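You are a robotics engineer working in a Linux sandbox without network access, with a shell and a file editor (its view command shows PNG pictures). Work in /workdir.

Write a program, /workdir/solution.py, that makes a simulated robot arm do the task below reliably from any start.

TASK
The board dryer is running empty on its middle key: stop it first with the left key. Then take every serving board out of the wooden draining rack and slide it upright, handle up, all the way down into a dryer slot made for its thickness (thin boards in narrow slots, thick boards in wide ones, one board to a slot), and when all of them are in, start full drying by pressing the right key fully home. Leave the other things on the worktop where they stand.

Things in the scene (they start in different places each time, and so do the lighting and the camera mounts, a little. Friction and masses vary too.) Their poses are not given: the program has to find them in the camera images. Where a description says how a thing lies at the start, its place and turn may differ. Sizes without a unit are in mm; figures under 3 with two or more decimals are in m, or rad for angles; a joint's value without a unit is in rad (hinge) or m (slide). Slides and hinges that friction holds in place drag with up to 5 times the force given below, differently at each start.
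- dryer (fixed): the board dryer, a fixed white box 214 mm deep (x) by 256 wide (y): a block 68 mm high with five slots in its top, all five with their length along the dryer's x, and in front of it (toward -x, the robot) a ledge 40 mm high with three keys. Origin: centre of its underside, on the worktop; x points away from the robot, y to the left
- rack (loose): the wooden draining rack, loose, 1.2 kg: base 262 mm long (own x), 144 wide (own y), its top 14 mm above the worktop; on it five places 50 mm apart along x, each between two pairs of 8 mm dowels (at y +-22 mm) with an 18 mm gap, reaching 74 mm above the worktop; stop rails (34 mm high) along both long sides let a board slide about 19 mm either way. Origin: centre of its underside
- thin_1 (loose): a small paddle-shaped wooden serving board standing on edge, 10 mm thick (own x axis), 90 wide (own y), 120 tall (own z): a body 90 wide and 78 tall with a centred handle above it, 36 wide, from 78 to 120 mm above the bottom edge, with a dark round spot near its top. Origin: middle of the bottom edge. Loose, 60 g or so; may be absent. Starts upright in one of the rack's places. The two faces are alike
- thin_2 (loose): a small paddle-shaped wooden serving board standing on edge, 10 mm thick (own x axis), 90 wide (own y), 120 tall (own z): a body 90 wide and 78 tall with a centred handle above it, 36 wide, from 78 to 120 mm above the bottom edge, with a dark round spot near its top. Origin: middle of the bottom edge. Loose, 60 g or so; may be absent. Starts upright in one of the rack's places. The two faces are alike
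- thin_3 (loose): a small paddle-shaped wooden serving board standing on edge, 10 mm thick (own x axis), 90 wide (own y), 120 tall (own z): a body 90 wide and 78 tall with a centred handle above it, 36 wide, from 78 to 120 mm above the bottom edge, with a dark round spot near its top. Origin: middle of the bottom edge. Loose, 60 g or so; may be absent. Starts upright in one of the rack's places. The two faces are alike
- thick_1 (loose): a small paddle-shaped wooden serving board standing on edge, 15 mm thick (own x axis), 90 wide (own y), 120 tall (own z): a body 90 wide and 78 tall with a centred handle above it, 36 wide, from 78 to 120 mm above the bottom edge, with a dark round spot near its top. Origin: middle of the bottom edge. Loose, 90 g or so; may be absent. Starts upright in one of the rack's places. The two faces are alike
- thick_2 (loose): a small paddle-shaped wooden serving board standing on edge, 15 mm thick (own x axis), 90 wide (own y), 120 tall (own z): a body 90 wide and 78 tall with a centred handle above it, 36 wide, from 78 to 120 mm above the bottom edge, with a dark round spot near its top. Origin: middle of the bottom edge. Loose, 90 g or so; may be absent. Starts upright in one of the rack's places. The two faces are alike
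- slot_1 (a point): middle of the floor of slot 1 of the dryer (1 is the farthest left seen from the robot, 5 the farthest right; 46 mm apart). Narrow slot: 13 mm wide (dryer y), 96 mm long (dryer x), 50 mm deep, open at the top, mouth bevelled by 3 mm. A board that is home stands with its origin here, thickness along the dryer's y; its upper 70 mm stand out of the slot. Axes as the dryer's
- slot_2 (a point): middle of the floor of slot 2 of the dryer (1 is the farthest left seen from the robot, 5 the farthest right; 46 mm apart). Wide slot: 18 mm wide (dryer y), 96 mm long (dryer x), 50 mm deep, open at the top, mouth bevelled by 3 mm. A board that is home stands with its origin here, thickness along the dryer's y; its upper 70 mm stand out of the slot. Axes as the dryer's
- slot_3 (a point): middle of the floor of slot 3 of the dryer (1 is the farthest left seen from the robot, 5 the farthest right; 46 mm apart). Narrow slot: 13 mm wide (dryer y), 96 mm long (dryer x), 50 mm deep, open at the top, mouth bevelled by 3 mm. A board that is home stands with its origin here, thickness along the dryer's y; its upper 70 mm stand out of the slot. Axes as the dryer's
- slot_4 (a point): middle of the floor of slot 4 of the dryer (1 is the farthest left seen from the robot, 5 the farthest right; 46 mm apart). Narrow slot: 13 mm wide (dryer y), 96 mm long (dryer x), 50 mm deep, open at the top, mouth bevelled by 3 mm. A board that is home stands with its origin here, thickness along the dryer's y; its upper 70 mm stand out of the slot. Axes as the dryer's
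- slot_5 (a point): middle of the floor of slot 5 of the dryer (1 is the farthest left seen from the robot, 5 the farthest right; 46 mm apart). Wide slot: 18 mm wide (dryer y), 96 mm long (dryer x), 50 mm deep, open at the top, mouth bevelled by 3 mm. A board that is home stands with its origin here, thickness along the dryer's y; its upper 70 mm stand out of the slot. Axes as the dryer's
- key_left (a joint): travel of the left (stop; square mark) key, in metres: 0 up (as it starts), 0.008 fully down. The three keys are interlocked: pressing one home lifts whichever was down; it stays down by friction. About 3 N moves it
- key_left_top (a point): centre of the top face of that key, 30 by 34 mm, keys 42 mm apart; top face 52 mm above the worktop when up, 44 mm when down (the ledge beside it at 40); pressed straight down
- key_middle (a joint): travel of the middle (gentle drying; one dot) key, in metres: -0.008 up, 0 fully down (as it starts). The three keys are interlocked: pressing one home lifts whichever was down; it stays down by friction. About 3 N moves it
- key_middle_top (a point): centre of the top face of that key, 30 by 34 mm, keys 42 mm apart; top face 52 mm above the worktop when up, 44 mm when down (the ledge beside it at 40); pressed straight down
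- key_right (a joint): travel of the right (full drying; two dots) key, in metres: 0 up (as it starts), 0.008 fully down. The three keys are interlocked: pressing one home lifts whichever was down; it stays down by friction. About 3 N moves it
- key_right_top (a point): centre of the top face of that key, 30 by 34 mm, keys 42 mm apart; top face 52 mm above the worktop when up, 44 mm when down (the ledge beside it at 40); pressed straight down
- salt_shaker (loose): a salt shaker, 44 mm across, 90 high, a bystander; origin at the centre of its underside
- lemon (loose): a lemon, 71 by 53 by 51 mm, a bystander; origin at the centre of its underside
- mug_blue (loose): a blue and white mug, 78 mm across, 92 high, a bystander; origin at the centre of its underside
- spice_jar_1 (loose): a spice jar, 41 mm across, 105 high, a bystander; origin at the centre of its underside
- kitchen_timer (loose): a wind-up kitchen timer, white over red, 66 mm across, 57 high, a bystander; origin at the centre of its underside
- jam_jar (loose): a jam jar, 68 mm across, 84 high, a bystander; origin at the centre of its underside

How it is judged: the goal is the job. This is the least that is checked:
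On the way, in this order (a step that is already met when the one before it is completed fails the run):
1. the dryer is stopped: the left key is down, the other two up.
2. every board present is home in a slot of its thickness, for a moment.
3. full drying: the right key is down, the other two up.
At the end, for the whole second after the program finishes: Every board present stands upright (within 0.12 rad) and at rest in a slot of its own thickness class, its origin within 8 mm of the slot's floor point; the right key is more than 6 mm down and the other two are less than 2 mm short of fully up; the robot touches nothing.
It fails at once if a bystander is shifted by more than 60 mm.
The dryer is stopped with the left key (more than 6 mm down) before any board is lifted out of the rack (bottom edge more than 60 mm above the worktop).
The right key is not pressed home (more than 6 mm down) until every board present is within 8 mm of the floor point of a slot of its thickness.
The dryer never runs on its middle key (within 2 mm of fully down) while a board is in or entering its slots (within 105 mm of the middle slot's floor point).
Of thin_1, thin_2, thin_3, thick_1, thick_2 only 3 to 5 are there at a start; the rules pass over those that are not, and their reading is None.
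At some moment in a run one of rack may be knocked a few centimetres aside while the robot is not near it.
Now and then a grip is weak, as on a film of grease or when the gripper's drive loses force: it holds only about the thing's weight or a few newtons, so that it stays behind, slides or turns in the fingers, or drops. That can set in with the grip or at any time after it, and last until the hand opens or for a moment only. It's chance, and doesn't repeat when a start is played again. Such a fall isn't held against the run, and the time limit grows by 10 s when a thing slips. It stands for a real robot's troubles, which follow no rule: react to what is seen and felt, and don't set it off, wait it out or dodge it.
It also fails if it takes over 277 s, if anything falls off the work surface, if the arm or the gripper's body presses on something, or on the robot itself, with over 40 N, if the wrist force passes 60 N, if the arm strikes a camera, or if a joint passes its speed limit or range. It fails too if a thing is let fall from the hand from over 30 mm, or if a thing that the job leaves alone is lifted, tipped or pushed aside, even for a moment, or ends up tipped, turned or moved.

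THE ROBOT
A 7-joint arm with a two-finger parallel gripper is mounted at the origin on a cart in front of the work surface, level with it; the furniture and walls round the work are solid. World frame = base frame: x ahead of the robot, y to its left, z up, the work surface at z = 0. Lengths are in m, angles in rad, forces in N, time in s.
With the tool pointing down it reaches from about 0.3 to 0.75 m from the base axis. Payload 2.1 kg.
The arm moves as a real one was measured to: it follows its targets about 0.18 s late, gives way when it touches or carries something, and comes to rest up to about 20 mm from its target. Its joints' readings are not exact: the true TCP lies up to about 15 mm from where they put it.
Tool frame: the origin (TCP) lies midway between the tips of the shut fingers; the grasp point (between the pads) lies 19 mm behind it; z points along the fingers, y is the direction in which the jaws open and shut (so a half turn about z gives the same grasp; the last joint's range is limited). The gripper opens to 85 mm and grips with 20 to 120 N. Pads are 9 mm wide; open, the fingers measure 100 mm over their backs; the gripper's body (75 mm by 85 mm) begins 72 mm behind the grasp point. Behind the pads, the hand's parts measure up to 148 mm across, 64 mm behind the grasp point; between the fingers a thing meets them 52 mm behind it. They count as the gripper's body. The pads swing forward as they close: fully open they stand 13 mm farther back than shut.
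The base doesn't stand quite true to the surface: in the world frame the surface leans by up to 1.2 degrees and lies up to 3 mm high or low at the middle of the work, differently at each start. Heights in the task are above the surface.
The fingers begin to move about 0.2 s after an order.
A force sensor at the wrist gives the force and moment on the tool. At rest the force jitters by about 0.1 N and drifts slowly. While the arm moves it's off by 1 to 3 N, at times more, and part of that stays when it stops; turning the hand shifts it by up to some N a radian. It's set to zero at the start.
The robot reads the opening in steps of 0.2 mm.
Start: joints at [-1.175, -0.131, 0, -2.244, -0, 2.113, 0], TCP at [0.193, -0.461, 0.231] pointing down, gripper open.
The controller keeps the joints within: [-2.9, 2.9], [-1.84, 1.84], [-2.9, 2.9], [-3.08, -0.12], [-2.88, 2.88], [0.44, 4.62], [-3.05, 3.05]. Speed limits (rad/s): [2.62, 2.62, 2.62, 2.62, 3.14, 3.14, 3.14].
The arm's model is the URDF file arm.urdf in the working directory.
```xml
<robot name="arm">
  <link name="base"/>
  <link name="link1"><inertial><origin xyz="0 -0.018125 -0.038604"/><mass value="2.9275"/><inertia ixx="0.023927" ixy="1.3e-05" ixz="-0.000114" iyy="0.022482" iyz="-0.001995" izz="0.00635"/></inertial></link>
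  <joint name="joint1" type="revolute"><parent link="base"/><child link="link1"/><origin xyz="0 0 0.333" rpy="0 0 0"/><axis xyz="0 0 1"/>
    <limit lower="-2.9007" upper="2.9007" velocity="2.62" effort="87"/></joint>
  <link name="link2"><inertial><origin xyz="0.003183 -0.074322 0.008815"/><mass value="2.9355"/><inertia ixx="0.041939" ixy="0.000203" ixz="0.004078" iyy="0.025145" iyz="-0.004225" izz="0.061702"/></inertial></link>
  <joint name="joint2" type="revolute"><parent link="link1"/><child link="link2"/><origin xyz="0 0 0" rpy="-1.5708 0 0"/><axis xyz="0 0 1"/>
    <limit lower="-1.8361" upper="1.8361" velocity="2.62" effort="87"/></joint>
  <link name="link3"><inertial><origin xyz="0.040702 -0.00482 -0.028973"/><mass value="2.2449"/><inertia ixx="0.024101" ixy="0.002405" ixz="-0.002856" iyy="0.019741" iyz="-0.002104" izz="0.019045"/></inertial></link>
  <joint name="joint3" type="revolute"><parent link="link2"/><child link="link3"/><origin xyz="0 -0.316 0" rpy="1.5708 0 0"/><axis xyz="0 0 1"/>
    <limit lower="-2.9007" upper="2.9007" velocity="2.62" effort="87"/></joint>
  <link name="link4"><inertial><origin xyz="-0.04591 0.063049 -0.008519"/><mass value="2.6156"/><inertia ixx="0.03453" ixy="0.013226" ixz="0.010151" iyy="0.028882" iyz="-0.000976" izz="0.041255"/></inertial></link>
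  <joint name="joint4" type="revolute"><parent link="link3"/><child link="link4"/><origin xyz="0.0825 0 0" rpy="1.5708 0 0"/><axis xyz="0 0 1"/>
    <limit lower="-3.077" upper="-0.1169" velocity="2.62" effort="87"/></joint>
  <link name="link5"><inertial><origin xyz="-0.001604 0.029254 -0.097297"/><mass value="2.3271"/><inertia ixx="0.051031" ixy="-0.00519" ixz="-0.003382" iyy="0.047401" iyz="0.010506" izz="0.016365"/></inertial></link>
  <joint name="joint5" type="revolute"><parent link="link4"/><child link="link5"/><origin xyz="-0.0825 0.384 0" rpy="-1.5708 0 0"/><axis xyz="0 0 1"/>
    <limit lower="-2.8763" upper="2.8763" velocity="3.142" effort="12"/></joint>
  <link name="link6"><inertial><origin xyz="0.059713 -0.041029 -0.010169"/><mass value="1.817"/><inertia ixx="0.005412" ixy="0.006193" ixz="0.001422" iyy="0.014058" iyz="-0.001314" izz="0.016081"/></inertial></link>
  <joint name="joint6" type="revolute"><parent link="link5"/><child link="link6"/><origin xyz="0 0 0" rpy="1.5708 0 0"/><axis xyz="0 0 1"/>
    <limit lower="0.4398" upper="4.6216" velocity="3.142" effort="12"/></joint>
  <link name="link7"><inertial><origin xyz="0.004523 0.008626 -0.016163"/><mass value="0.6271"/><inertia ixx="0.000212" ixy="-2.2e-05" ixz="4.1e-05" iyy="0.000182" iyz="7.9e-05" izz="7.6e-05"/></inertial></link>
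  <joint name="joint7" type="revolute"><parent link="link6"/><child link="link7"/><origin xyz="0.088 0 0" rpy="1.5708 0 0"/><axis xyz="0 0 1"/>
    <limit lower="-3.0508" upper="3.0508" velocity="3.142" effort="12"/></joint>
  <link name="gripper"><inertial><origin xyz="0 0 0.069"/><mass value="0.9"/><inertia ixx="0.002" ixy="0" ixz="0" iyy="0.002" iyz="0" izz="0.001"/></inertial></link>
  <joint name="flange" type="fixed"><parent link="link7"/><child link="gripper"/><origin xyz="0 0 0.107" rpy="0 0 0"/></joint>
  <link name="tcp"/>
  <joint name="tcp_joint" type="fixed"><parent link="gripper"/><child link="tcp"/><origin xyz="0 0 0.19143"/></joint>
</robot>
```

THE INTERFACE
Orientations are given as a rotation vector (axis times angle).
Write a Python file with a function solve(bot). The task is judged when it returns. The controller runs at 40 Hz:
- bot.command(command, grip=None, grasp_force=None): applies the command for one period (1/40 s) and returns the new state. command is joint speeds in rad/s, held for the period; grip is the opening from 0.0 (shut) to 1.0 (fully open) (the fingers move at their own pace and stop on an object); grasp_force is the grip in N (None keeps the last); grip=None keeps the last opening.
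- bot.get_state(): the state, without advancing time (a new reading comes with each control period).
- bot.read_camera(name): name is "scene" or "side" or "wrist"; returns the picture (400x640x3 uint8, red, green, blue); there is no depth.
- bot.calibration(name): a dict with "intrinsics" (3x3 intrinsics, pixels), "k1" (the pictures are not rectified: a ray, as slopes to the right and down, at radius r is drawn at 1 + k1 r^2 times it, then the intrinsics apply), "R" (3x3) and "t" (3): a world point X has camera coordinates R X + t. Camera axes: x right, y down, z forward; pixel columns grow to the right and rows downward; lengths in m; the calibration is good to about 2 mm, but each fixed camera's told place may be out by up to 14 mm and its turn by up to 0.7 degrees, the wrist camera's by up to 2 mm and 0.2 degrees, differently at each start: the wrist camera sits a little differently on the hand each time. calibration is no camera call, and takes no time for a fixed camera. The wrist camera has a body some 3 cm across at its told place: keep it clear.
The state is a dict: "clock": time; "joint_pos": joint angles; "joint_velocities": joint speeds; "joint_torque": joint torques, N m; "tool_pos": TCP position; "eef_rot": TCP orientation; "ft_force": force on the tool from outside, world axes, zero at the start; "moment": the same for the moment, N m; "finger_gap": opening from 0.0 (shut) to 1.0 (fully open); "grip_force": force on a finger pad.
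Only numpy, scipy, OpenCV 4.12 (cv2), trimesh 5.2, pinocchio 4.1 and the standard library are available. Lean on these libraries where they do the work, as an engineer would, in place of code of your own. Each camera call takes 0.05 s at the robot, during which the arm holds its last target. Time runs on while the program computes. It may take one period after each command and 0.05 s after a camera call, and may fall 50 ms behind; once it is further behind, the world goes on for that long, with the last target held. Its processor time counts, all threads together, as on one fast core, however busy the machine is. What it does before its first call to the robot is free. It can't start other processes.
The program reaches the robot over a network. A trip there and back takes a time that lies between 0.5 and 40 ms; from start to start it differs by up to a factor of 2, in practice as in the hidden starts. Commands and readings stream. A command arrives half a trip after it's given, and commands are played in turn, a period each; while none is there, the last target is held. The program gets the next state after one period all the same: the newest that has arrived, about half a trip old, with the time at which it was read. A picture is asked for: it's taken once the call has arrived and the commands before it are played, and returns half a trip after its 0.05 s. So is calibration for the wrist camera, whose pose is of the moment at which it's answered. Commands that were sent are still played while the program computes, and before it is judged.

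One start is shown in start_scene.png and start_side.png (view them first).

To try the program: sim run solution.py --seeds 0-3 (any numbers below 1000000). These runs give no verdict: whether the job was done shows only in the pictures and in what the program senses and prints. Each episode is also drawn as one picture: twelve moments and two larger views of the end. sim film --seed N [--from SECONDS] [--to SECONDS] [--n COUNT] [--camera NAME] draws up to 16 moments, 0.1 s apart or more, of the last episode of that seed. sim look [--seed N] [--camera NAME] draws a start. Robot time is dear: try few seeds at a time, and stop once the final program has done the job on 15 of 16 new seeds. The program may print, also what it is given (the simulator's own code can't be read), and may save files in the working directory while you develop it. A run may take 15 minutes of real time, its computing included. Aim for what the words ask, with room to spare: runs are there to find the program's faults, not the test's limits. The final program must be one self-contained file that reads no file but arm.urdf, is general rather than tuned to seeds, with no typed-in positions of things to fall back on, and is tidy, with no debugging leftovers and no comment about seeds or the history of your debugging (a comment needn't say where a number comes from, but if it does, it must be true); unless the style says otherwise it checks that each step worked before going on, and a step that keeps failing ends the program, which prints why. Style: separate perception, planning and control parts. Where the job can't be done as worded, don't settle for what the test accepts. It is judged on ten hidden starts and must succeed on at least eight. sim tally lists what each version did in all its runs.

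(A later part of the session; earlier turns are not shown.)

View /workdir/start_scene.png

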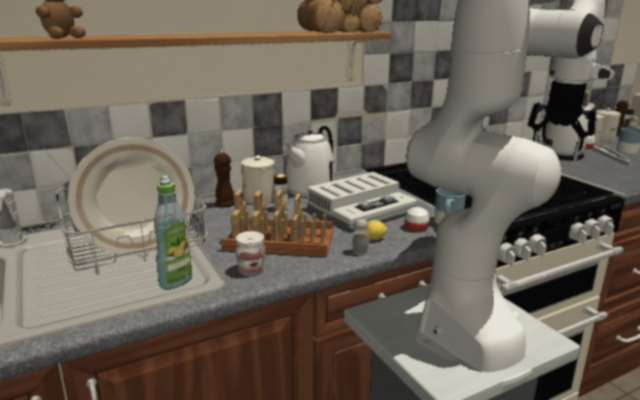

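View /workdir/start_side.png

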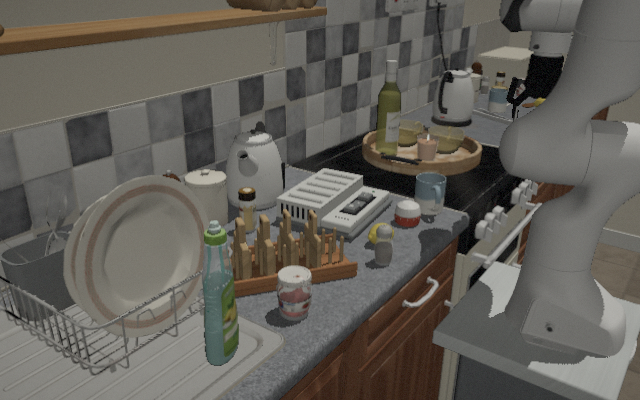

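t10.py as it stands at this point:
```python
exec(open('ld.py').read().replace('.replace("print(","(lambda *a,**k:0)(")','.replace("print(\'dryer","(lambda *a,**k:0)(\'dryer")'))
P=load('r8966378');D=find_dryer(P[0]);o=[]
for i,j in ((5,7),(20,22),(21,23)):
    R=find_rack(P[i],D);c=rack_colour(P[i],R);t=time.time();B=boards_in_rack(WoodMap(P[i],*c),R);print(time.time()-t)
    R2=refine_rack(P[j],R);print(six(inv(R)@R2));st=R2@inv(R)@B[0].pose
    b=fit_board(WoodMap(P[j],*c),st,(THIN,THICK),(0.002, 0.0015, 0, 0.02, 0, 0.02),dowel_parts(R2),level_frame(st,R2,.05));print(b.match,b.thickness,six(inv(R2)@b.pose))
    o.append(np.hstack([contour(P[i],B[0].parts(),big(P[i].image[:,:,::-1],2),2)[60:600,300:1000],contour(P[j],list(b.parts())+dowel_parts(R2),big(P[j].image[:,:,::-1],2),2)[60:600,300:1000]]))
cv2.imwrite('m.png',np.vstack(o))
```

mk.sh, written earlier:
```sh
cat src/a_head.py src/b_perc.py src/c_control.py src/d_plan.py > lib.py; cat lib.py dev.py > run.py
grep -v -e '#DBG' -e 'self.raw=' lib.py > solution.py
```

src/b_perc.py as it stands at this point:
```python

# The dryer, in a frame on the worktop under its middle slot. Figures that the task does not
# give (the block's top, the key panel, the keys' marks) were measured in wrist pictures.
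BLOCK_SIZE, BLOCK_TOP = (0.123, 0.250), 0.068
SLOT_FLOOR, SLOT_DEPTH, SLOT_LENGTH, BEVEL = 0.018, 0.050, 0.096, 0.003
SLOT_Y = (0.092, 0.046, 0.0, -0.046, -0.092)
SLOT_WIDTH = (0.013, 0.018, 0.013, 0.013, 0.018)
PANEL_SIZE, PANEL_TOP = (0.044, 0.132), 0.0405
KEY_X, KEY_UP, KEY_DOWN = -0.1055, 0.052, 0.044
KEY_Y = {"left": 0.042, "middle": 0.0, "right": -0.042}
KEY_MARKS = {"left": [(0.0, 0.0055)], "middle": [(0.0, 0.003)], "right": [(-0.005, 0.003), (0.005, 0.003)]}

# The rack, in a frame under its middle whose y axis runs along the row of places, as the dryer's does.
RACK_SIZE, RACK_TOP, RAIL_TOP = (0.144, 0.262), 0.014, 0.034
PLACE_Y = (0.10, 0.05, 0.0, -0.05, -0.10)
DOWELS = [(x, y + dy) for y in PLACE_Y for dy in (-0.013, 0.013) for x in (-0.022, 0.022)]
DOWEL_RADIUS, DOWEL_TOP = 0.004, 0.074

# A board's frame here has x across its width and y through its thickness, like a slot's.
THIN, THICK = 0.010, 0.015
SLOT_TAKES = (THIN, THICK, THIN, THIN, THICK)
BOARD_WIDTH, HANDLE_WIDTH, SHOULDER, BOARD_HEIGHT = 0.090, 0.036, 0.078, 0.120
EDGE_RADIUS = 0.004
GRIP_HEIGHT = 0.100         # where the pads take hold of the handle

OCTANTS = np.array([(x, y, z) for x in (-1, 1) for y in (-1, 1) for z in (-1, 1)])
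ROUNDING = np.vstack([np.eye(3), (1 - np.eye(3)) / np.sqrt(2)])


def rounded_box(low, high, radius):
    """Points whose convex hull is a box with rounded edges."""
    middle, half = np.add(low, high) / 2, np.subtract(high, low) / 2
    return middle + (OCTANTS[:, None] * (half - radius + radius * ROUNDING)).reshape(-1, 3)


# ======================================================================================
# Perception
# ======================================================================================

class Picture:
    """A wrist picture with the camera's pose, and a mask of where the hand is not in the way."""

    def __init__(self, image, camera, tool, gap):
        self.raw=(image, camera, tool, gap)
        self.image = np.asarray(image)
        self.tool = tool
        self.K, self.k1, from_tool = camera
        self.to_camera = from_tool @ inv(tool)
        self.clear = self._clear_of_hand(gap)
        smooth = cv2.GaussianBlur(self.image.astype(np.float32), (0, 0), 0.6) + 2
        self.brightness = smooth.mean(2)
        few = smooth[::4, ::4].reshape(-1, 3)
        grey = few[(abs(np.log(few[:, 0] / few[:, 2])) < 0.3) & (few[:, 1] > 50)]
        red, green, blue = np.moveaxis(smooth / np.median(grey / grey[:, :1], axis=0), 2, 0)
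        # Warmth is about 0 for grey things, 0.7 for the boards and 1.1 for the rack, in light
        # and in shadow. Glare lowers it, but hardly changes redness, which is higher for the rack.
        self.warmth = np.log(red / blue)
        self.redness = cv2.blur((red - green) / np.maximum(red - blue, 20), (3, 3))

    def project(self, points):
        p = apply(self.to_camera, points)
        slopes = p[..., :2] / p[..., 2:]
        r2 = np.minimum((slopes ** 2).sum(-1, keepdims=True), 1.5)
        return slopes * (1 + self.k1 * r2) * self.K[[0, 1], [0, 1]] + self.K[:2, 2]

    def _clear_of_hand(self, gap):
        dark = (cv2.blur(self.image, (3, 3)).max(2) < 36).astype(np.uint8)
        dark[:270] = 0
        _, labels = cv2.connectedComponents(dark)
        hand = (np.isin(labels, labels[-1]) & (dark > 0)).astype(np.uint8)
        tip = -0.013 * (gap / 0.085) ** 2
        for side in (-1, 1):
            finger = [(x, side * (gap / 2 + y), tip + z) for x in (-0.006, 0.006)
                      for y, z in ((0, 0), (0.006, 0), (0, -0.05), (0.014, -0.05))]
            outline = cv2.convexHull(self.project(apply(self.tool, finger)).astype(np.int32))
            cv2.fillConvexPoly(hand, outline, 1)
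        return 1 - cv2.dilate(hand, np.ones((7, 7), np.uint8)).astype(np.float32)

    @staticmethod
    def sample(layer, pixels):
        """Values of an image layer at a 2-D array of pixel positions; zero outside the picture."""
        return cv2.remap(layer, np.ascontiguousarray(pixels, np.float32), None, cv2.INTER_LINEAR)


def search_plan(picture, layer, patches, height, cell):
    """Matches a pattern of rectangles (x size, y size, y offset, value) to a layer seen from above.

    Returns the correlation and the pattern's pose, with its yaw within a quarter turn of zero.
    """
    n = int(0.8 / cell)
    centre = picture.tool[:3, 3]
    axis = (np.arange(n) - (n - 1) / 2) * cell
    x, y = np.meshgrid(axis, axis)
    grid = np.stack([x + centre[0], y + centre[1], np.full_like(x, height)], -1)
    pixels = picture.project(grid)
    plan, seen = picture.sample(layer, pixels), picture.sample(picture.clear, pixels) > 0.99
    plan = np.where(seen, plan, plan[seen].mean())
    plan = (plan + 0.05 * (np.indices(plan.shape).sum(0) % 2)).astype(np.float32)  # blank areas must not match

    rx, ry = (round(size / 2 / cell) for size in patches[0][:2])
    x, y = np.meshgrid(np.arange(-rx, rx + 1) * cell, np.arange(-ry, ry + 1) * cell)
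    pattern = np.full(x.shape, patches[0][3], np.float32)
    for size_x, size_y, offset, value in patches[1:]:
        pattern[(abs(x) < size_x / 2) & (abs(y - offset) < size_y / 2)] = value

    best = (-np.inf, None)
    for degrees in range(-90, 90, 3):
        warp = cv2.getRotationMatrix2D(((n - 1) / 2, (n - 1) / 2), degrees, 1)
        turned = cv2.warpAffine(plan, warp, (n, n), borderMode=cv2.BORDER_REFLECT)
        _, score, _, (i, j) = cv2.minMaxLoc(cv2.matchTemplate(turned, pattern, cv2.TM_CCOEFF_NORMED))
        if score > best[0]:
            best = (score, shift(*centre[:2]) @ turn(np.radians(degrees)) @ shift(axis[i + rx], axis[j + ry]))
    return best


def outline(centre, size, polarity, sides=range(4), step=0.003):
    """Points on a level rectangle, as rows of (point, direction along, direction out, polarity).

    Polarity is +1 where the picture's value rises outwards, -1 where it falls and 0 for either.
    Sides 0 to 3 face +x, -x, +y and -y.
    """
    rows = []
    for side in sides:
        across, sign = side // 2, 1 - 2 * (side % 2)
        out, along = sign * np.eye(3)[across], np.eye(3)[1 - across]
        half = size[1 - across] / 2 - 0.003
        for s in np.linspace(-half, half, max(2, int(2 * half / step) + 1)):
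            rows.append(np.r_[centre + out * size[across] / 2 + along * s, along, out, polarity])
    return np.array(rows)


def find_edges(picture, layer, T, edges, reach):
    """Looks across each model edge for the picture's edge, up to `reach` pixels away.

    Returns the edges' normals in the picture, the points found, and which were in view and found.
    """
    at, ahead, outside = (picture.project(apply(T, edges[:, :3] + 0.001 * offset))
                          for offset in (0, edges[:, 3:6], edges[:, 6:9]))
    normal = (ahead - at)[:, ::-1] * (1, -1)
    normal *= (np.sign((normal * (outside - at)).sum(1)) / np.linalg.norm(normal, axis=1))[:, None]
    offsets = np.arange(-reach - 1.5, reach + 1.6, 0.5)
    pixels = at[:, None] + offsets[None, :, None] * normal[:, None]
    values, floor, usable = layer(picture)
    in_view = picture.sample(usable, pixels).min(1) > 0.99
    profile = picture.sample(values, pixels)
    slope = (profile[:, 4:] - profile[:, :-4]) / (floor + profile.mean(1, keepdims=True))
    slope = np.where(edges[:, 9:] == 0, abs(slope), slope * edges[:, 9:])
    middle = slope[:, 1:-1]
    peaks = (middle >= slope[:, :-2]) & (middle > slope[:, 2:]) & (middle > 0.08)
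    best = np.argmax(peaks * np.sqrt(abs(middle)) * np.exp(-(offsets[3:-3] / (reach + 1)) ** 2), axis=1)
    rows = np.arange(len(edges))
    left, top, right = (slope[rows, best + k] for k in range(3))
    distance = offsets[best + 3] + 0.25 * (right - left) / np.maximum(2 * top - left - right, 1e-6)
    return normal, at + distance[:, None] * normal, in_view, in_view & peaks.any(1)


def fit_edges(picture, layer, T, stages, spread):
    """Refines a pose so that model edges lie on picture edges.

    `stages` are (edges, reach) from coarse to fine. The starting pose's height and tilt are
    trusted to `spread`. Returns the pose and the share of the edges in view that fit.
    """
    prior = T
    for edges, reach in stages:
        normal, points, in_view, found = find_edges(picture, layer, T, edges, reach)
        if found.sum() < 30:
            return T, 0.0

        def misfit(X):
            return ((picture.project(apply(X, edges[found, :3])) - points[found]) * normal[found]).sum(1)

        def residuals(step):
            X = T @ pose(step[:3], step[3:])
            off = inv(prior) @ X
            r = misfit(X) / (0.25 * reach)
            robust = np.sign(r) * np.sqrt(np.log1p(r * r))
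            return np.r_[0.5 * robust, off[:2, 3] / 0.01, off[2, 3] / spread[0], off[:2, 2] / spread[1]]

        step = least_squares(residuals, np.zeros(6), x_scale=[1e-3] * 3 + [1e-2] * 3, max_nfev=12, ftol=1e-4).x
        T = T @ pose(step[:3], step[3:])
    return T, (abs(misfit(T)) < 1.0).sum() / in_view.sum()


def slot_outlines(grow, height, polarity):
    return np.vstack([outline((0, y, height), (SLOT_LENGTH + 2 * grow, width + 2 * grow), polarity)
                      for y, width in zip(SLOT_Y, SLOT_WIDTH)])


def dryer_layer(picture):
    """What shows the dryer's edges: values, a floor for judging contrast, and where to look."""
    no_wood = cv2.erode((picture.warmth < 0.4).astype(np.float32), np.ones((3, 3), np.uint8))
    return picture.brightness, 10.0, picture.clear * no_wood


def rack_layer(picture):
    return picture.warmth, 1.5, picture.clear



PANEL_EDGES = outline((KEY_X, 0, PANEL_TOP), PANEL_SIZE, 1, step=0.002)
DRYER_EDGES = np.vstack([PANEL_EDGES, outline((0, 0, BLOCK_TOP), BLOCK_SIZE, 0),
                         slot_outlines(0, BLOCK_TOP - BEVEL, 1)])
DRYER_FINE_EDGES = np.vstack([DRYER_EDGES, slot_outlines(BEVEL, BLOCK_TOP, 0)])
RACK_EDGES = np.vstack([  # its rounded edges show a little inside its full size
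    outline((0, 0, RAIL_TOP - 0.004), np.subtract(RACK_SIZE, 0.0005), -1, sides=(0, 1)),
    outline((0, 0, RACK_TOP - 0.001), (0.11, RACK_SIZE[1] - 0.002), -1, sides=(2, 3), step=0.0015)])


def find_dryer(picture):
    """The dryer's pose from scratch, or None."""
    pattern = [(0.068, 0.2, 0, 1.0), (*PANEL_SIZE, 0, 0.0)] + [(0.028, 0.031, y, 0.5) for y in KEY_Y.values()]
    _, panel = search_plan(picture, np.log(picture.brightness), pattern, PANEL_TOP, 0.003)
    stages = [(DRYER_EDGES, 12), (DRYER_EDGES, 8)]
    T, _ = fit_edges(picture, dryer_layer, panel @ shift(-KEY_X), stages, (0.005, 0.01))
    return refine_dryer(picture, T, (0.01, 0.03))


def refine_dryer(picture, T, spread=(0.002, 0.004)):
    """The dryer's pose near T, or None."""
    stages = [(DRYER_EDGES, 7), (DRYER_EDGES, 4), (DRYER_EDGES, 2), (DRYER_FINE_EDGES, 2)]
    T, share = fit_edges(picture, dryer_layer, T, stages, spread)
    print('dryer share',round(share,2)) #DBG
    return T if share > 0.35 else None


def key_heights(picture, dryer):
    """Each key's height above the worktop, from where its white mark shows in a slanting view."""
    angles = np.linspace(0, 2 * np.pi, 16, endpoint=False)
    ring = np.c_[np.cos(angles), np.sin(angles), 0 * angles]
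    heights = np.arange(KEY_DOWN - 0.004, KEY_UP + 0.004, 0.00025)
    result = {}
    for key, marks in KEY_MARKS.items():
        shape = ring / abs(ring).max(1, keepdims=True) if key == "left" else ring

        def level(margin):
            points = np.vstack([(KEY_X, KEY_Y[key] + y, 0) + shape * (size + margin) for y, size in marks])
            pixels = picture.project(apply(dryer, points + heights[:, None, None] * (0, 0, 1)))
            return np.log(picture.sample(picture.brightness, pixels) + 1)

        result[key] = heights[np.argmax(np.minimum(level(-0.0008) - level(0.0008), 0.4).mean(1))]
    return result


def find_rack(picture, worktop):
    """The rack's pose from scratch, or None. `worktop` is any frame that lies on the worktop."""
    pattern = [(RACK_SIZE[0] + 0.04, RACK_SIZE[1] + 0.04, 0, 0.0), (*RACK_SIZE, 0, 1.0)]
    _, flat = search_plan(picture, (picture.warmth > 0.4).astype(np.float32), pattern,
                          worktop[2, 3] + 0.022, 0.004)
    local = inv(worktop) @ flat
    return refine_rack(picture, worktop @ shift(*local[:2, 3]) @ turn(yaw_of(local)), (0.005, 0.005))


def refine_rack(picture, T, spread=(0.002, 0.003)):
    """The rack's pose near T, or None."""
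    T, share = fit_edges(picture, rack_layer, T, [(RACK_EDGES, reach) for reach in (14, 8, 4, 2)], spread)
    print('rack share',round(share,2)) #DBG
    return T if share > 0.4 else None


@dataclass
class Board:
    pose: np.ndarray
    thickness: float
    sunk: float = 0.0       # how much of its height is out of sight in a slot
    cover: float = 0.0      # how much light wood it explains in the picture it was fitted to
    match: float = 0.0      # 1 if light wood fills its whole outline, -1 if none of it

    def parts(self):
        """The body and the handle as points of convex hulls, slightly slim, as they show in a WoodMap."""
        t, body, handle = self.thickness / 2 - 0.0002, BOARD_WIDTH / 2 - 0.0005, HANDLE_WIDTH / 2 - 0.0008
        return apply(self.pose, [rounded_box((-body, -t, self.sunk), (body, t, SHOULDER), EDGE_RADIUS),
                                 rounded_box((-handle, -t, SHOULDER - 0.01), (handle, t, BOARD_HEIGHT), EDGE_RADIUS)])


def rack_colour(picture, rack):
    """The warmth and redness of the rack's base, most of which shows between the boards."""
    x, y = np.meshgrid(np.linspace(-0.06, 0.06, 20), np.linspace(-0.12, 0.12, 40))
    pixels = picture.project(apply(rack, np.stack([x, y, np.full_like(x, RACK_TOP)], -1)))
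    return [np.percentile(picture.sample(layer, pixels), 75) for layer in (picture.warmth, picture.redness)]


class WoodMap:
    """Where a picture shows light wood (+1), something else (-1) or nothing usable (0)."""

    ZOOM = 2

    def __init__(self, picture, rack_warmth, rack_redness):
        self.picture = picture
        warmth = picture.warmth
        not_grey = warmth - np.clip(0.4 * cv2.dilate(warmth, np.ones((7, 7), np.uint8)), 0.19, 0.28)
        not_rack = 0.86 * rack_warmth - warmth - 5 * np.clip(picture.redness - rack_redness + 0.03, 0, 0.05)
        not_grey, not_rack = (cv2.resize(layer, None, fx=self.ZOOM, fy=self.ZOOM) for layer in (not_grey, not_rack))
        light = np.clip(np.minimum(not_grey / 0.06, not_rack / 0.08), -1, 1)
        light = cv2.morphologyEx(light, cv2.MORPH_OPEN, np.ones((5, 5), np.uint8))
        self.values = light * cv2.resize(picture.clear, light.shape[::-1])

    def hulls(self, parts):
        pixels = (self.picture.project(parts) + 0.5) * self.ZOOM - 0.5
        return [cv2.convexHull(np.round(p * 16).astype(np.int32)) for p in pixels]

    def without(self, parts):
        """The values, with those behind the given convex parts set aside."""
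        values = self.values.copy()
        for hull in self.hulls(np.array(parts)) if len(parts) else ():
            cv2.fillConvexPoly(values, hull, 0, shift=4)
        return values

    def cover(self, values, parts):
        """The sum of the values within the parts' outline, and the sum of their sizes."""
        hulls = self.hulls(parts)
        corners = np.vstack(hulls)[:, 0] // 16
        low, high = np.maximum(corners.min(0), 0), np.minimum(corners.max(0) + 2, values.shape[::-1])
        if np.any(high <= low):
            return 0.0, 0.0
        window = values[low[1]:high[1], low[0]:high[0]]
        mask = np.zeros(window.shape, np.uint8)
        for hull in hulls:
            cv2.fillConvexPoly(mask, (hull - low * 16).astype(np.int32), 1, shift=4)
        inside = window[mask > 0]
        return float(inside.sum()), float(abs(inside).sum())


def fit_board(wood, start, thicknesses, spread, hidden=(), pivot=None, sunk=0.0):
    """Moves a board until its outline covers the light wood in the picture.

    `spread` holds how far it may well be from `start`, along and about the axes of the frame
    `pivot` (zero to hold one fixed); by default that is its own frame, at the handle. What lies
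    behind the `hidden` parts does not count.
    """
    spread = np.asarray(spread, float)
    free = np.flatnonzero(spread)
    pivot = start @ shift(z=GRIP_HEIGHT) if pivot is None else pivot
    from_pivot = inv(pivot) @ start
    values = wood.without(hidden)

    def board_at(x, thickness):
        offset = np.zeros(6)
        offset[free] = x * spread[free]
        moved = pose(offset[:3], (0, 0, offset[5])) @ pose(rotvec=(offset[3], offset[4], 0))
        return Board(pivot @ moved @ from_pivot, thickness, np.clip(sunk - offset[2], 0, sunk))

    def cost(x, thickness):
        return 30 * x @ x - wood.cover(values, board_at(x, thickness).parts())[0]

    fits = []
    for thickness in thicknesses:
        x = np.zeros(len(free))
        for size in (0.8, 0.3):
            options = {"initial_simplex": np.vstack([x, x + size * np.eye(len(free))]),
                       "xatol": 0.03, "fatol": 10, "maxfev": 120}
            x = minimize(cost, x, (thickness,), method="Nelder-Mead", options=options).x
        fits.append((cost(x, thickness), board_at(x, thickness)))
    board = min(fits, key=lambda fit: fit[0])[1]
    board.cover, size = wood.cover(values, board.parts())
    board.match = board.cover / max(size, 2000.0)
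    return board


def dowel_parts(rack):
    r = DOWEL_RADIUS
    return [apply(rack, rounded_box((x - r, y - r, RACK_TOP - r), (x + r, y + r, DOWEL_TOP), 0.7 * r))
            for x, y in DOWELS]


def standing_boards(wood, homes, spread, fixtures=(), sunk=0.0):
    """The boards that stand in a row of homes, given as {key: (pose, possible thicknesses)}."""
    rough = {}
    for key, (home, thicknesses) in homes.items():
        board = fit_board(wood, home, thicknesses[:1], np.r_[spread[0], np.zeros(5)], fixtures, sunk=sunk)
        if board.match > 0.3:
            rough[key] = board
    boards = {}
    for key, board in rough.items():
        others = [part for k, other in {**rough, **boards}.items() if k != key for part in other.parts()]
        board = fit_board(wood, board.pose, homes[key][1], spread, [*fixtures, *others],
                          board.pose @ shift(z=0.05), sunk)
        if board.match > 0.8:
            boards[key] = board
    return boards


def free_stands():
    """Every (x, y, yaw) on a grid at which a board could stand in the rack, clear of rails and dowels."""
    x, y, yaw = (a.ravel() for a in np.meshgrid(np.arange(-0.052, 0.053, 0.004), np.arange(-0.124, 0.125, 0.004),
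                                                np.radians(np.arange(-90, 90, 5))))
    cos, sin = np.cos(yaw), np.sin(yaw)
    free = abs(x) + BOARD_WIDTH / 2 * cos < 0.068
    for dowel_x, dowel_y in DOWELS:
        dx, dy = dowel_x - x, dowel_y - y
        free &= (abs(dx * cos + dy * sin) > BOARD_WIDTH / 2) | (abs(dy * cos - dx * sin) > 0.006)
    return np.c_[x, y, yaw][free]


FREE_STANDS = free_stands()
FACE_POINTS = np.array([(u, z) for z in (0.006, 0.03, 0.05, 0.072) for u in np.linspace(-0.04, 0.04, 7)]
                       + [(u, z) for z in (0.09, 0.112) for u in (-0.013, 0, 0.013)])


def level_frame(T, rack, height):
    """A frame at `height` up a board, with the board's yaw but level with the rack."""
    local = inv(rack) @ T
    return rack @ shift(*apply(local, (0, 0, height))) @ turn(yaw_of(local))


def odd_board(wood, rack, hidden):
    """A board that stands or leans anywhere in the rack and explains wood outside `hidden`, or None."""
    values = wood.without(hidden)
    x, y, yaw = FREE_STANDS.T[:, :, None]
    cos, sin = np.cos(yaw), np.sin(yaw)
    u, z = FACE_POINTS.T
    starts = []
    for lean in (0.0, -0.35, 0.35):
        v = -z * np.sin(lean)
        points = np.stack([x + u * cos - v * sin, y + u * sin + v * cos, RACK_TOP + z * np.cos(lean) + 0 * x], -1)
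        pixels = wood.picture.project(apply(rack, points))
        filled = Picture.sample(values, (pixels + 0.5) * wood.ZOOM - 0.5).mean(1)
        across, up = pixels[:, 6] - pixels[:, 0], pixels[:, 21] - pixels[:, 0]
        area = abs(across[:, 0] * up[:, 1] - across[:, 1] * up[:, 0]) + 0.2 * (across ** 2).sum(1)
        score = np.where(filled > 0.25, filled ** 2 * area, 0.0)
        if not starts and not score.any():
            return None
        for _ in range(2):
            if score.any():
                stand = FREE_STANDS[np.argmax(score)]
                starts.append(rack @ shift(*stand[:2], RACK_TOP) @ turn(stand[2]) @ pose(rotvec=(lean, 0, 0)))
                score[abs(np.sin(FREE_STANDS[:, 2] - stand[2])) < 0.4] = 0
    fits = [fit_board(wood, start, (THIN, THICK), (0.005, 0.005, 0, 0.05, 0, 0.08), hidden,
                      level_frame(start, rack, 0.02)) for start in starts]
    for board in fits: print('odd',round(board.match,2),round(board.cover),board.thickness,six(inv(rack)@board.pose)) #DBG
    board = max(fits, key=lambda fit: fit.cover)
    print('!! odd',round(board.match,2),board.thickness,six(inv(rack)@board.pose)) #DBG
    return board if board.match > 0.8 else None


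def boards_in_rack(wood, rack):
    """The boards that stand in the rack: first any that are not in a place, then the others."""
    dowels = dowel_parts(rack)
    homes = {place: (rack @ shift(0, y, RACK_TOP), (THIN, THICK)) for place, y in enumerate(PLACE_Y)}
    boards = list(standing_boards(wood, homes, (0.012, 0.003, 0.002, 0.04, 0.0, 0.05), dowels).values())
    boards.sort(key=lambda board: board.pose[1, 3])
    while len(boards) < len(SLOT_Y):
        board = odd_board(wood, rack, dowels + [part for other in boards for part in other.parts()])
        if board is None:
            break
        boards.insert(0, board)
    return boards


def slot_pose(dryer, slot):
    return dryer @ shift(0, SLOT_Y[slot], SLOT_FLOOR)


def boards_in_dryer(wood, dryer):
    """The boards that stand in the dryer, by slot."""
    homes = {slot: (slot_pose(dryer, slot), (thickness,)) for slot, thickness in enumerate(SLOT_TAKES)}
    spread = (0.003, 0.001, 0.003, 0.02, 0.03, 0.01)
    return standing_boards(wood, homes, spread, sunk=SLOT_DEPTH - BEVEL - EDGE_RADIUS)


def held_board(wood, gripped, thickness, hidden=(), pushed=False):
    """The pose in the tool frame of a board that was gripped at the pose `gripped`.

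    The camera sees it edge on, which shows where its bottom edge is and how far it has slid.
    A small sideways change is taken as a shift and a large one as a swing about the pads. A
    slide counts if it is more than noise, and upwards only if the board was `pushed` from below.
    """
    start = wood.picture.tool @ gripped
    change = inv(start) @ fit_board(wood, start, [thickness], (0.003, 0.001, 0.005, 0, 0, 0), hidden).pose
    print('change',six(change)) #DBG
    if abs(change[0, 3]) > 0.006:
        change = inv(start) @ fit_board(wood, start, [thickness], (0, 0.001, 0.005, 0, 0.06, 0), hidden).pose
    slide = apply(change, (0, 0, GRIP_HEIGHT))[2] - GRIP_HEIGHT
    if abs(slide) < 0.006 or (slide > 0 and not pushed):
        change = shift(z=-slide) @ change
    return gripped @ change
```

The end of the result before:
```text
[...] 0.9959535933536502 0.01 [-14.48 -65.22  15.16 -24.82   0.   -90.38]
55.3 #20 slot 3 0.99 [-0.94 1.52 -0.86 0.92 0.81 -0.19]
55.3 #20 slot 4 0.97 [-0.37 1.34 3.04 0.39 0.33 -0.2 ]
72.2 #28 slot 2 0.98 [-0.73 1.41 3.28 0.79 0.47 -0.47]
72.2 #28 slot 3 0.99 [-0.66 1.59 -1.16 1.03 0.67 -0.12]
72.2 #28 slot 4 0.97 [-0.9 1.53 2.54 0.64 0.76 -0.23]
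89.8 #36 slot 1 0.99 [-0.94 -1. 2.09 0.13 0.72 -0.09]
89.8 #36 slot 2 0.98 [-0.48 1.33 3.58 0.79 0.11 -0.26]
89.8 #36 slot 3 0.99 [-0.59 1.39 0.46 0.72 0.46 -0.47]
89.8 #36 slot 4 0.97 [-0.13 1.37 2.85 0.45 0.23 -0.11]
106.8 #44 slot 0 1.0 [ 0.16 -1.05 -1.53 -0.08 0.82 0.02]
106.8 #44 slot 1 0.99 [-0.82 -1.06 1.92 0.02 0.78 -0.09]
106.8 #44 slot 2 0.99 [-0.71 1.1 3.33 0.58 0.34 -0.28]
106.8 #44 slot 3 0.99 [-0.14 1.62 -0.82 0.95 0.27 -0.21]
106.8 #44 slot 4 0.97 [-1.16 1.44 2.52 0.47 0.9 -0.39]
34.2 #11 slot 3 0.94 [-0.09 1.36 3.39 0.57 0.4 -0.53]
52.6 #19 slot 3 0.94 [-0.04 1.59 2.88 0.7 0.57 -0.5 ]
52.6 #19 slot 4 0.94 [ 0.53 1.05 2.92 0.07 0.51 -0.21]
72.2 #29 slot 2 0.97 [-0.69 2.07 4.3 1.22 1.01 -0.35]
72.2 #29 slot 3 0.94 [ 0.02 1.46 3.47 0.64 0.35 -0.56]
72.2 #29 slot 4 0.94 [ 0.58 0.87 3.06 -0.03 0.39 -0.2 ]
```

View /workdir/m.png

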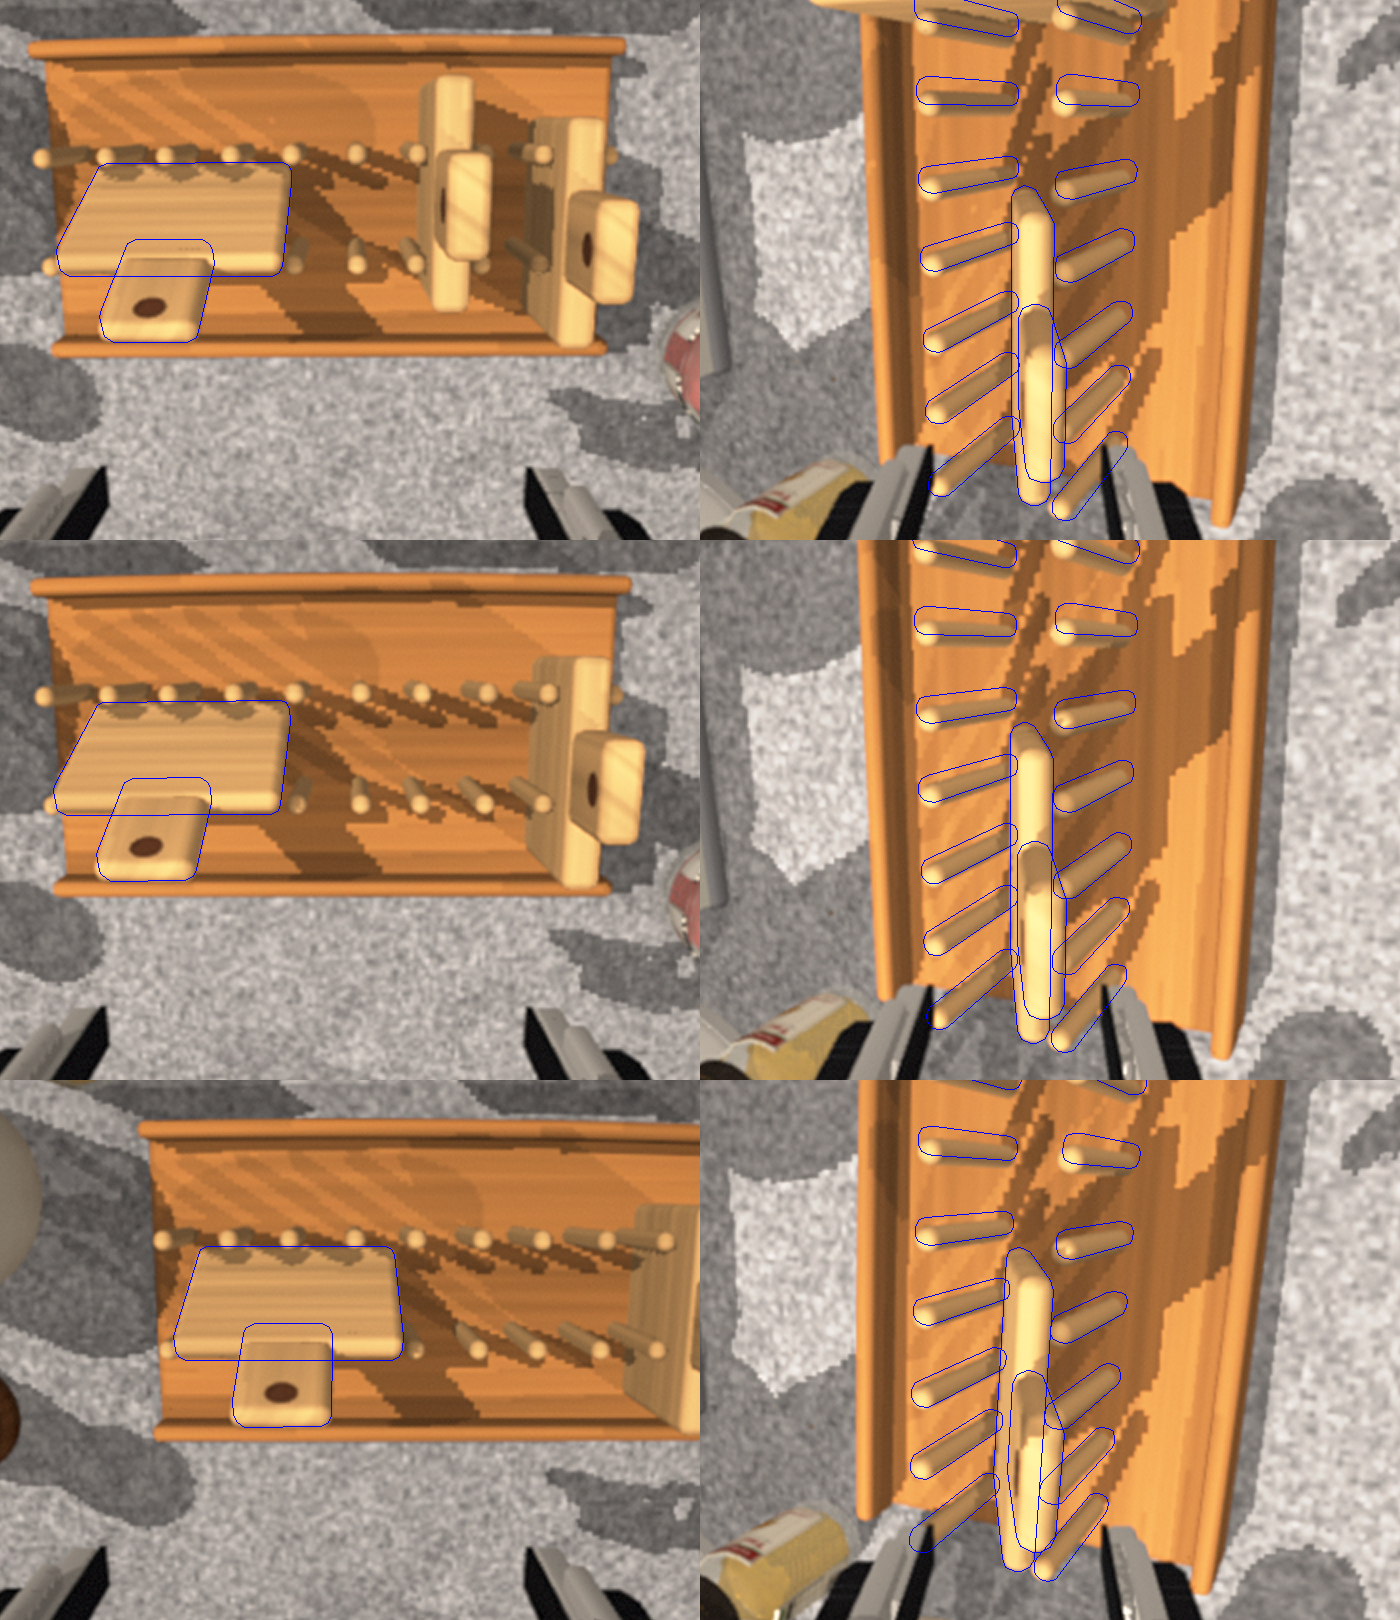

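```bash
cd /workdir; python - <<'E'
s=open('src/b_perc.py').read()
def rep(a,b):
    global s
    assert a in s,a
    s=s.replace(a,b)
a=s.index("RACK_EDGES = np");b=s.index("def find_dryer")
s=s[:a].rstrip()+"\n\n\n"+s[b:]
rep('''def refine_rack(picture, T, spread=(0.002, 0.003)):
    """The rack's pose near T, or None."""
    T, share = fit_edges(picture, rack_layer, T, [(RACK_EDGES, reach)''','''def rack_outline(eye):
    """The rack's outline from a point in its frame: top edges, but the bottom edge of a side that faces it."""
    rails = (RACK_SIZE[0] - 0.0005, RACK_SIZE[1])       # its rounded edges show a little inside its size
    ends = (0.11, RACK_SIZE[1] - 0.002)
    rows = []
    for side in range(4):
        axis = side // 2
        size, top = (ends, RACK_TOP - 0.001) if axis else (rails, RAIL_TOP - 0.004)
        faces_eye = eye[axis] * (1 - 2 * (side % 2)) > size[axis] / 2
        rows.append(outline((0, 0, 0.002 if faces_eye else top), size, -1, [side], 0.0015 if axis else 0.003))
    return np.vstack(rows)


def refine_rack(picture, T, spread=(0.002, 0.003)):
    """The rack's pose near T, or None."""
    edges = rack_outline(inv(picture.to_camera @ T)[:3, 3])
    T, share = fit_edges(picture, rack_layer, T, [(edges, reach)''')
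open('src/b_perc.py','w').write(s)
E
sh mk.sh; python t10.py | grep -v odd;  sim run run.py --seeds 44,52,63,71 | grep -v drawn; grep -h -E "near|gripped|insert" $(ls -t d/r*.txt | head -4) | cut -c1-170
```

```text
rack share 0.83
1.532224178314209
rack share 0.81
[-1.19  1.4  -0.49 -0.06  0.    0.16]
0.9981561084464965 0.01 [-13.59 -62.37  15.2   25.26   0.    89.53]
rack share 0.82
1.4507265090942383
rack share 0.85
[-0.93  1.38 -0.52 -0.03 -0.    0.22]
0.9989545599276081 0.01 [-13.41 -64.39  15.2   25.22   0.    89.37]
rack share 0.81
1.4266209602355957
rack share 0.84
[-0.98  1.67 -0.16 -0.02 -0.01  0.27]
0.9964684144227259 0.01 [-13.67 -64.16  15.25 -25.06   0.   -90.66]
seed 44: ran (91.42 s, 2.72 s of it while the program computed)
  peaks (forces smoothed over 0.04 s; joint_speed as a share of its limit): {'wrist_N': 21.79, 'joint_speed': 0.7}
  printed:
    d/r9335749
    19.4 #5 !! odd 0.94 0.015 [-12.2  -61.85  14.38  23.05   0.    89.91]
    90.0 #31 Done: 3 boards are in the dryer and full drying is on.
seed 52: ran (98.74 s, 2.5 s of it while the program computed)
  peaks (forces smoothed over 0.04 s; joint_speed as a share of its limit): {'wrist_N': 21.21, 'joint_speed': 0.69}
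  printed:
    d/r9355163
    36.9 #13 !! near rack
    36.9 #13 !! near
    64.2 #26 in hand [-1.42  0.2   0.   -0.    0.   -0.  ] 8 !! weak 
    64.2 #26 !! set down
    97.3 #37 Done: 3 boards are in the dryer and full drying is on.
seed 63: ran (112.36 s, 3.3 s of it while the program computed)
  peaks (forces smoothed over 0.04 s; joint_speed as a share of its limit): {'wrist_N': 21.58, 'joint_speed': 0.43}
  printed:
    d/r9391399
    22.5 #7 in hand [-0.47  0.01  0.    0.    0.   -0.  ] 9 !! weak 
    22.5 #7 !! set down
    110.8 #43 Done: 4 boards are in the dryer and full drying is on.
seed 71: ran (83.07 s, 2.17 s of it while the program computed)
  peaks (forces smoothed over 0.04 s; joint_speed as a share of its limit): {'wrist_N': 21.6, 'joint_speed': 0.37}
  printed:
    d/r9294605
    81.6 #30 Done: 3 boards are in the dryer and full drying is on.
4 run
19.6 #5 near 1.0 0.01 [ 0.16 -0.23 -1.49 -0.14 -0.11 -0.03] [ 0.4  -0.9   0.    0.34  0.    0.19]
22.2 #6 gripped 1.0 0.01 [-1.2  -0.72 -0.    0.    0.    0.  ]
28.2 #9 near 1.0 0.01 [-1.13  0.64  0.45 -0.   -0.03 -0.04] [-0.29 -0.38  0.   -0.04  0.    0.14]
30.9 #10 gripped 1.0 0.01 [-1.79 -0.69 -0.    0.    0.    0.  ]
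39.5 #14 insert 3 False [-0.05 -0.09  2.21 -0.05 -0.13  0.09]
47.4 #18 near 1.0 0.01 [-0.3  -0.59 -0.47 -0.13 -0.07  0.02] [-0.38  0.12 -0.02 -0.36  0.01 -0.1 ]
51.1 #19 gripped 1.0 0.01 [-0.32 -0.42  0.   -0.    0.    0.  ]
59.4 #23 insert 2 True [ 0.41 -0.42  2.92 -0.08 -0.13 -0.07]
65.5 #26 near 1.0 0.015 [-0.48 -0.42 -0.23  0.   -0.2  -0.16] [ 0.13  0.82 -0.   -0.24  0.    0.09]
68.1 #27 gripped 1.0 0.015 [-0.44 -0.67 -0.    0.    0.    0.  ]
76.7 #31 insert 4 True [-0.16 -0.72  2.56 -0.08 -0.1  -0.01]
83.5 #34 near 1.0 0.01 [-0.48  0.14 -0.23  0.03 -0.22 -0.13] [ 0.13  0.08 -0.    0.04  0.    0.05]
86.1 #35 gripped 1.0 0.01 [-1.04 -0.71  0.   -0.    0.   -0.  ]
93.9 #39 insert 0 True [-0.08 -0.64  2.18 -0.07 -0.16 -0.01]
19.0 #5 near 1.0 0.01 [ 0.35 -1.46  0.26 -0.14 -0.12  0.01] [ 0.23 -1.15 -0.    0.49 -0.    0.11]
21.9 #6 gripped 1.0 0.01 [-0.17 -0.12  0.   -0.    0.   -0.  ]
30.6 #10 insert 3 True [ 0.83 -0.36  2.72 -0.03 -0.28 -0.01]
36.9 #13 !! near rack
36.9 #13 near 0.78 0.01 [ 0. -0.  0. -0.  0.  0.] [-15.94   2.8    0.     1.29  -0.01   1.32]
36.9 #13 !! near
42.6 #16 near 1.0 0.01 [-0.5  -1.19 -0.77  0.11 -0.02  0.05] [ 0.21 -0.24 -0.    0.52 -0.    0.31]
45.7 #17 gripped 1.0 0.01 [-0.21 -0.16 -0.   -0.    0.    0.  ]
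54.0 #21 insert 2 False [ 0.44 -0.37  1.7  -0.02 -0.24  0.03]
60.8 #24 near 1.0 0.01 [-0.79 -0.68 -0.56  0.21 -0.09  0.12] [-0.74 -0.12 -0.    0.23 -0.    0.82]
63.9 #25 gripped 1.0 0.01 [ 0.81 -0.13  0.   -0.    0.   -0.  ]
70.4 #28 near 1.0 0.01 [-0.75 -0.47 -0.75  0.26 -0.11  0.04] [-0.76  0.55  0.    0.3  -0.    0.99]
73.1 #29 gripped 1.0 0.01 [ 0.36  0.04  0.   -0.    0.   -0.  ]
80.9 #33 insert 0 True [ 0.53 -0.35  4.11 -0.01 -0.23  0.11]
22.8 #6 near 1.0 0.01 [-1.33  1.79 -0.27 -0.03  0.01  0.2 ] [ 1.19  2.12  0.35 -1.44 -0.05  0.11]
25.4 #7 gripped 1.0 0.01 [-0.49 -1.3  -0.   -0.    0.    0.  ]
34.2 #11 insert 3 True [ 0.3   0.16  1.35  0.01 -0.18 -0.  ]
41.0 #14 near 0.99 0.015 [-1.11  0.37  0.11  0.08 -0.14  0.04] [ 0.21 -0.57 -0.    0.54 -0.    0.31]
43.9 #15 gripped 1.0 0.015 [-1.29 -0.69  0.    0.    0.   -0.  ]
52.7 #19 insert 4 False [-0.26 -0.12  1.6  -0.04 -0.15 -0.06]
60.1 #22 near 0.99 0.015 [-1.09  0.39  0.33  0.33 -0.31  0.03] [-0.01  0.4  -0.    0.16  0.    0.14]
63.4 #23 gripped 1.0 0.015 [-1.89 -0.69  0.   -0.    0.   -0.  ]
71.9 #27 insert 1 True [-0.17  0.3   2.48  0.01 -0.16  0.03]
18.9 #5 near 1.0 0.015 [-0.2  -1.95  0.6   0.04 -0.04 -0.04] [-0.68  0.47 -0.   -0.13  0.    0.31]
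22.0 #6 gripped 1.0 0.015 [-0.49  0.2   0.    0.    0.   -0.  ]
30.5 #10 insert 4 True [ 0.17 -0.1   3.88 -0.04 -0.18  0.01]
36.6 #13 near 1.0 0.01 [-1.19 -0.86 -1.08  0.11 -0.23  0.06] [-0.    0.13 -0.    0.33  0.    0.12]
39.3 #14 gripped 1.0 0.01 [-0.46  0.26  0.    0.    0.    0.  ]
48.0 #18 insert 3 True [ 0.24 -0.19  1.23 -0.08 -0.14  0.22]
54.0 #21 near 1.0 0.015 [-2.53  0.13 -0.75  0.34 -0.07 -0.14] [-0.56  0.61 -0.    0.09  0.    0.22]
57.1 #22 gripped 1.0 0.015 [ 0.18  0.01  0.   -0.    0.   -0.  ]
65.6 #26 insert 1 False [-0.1  -0.17  1.32 -0.03 -0.16  0.17]
```

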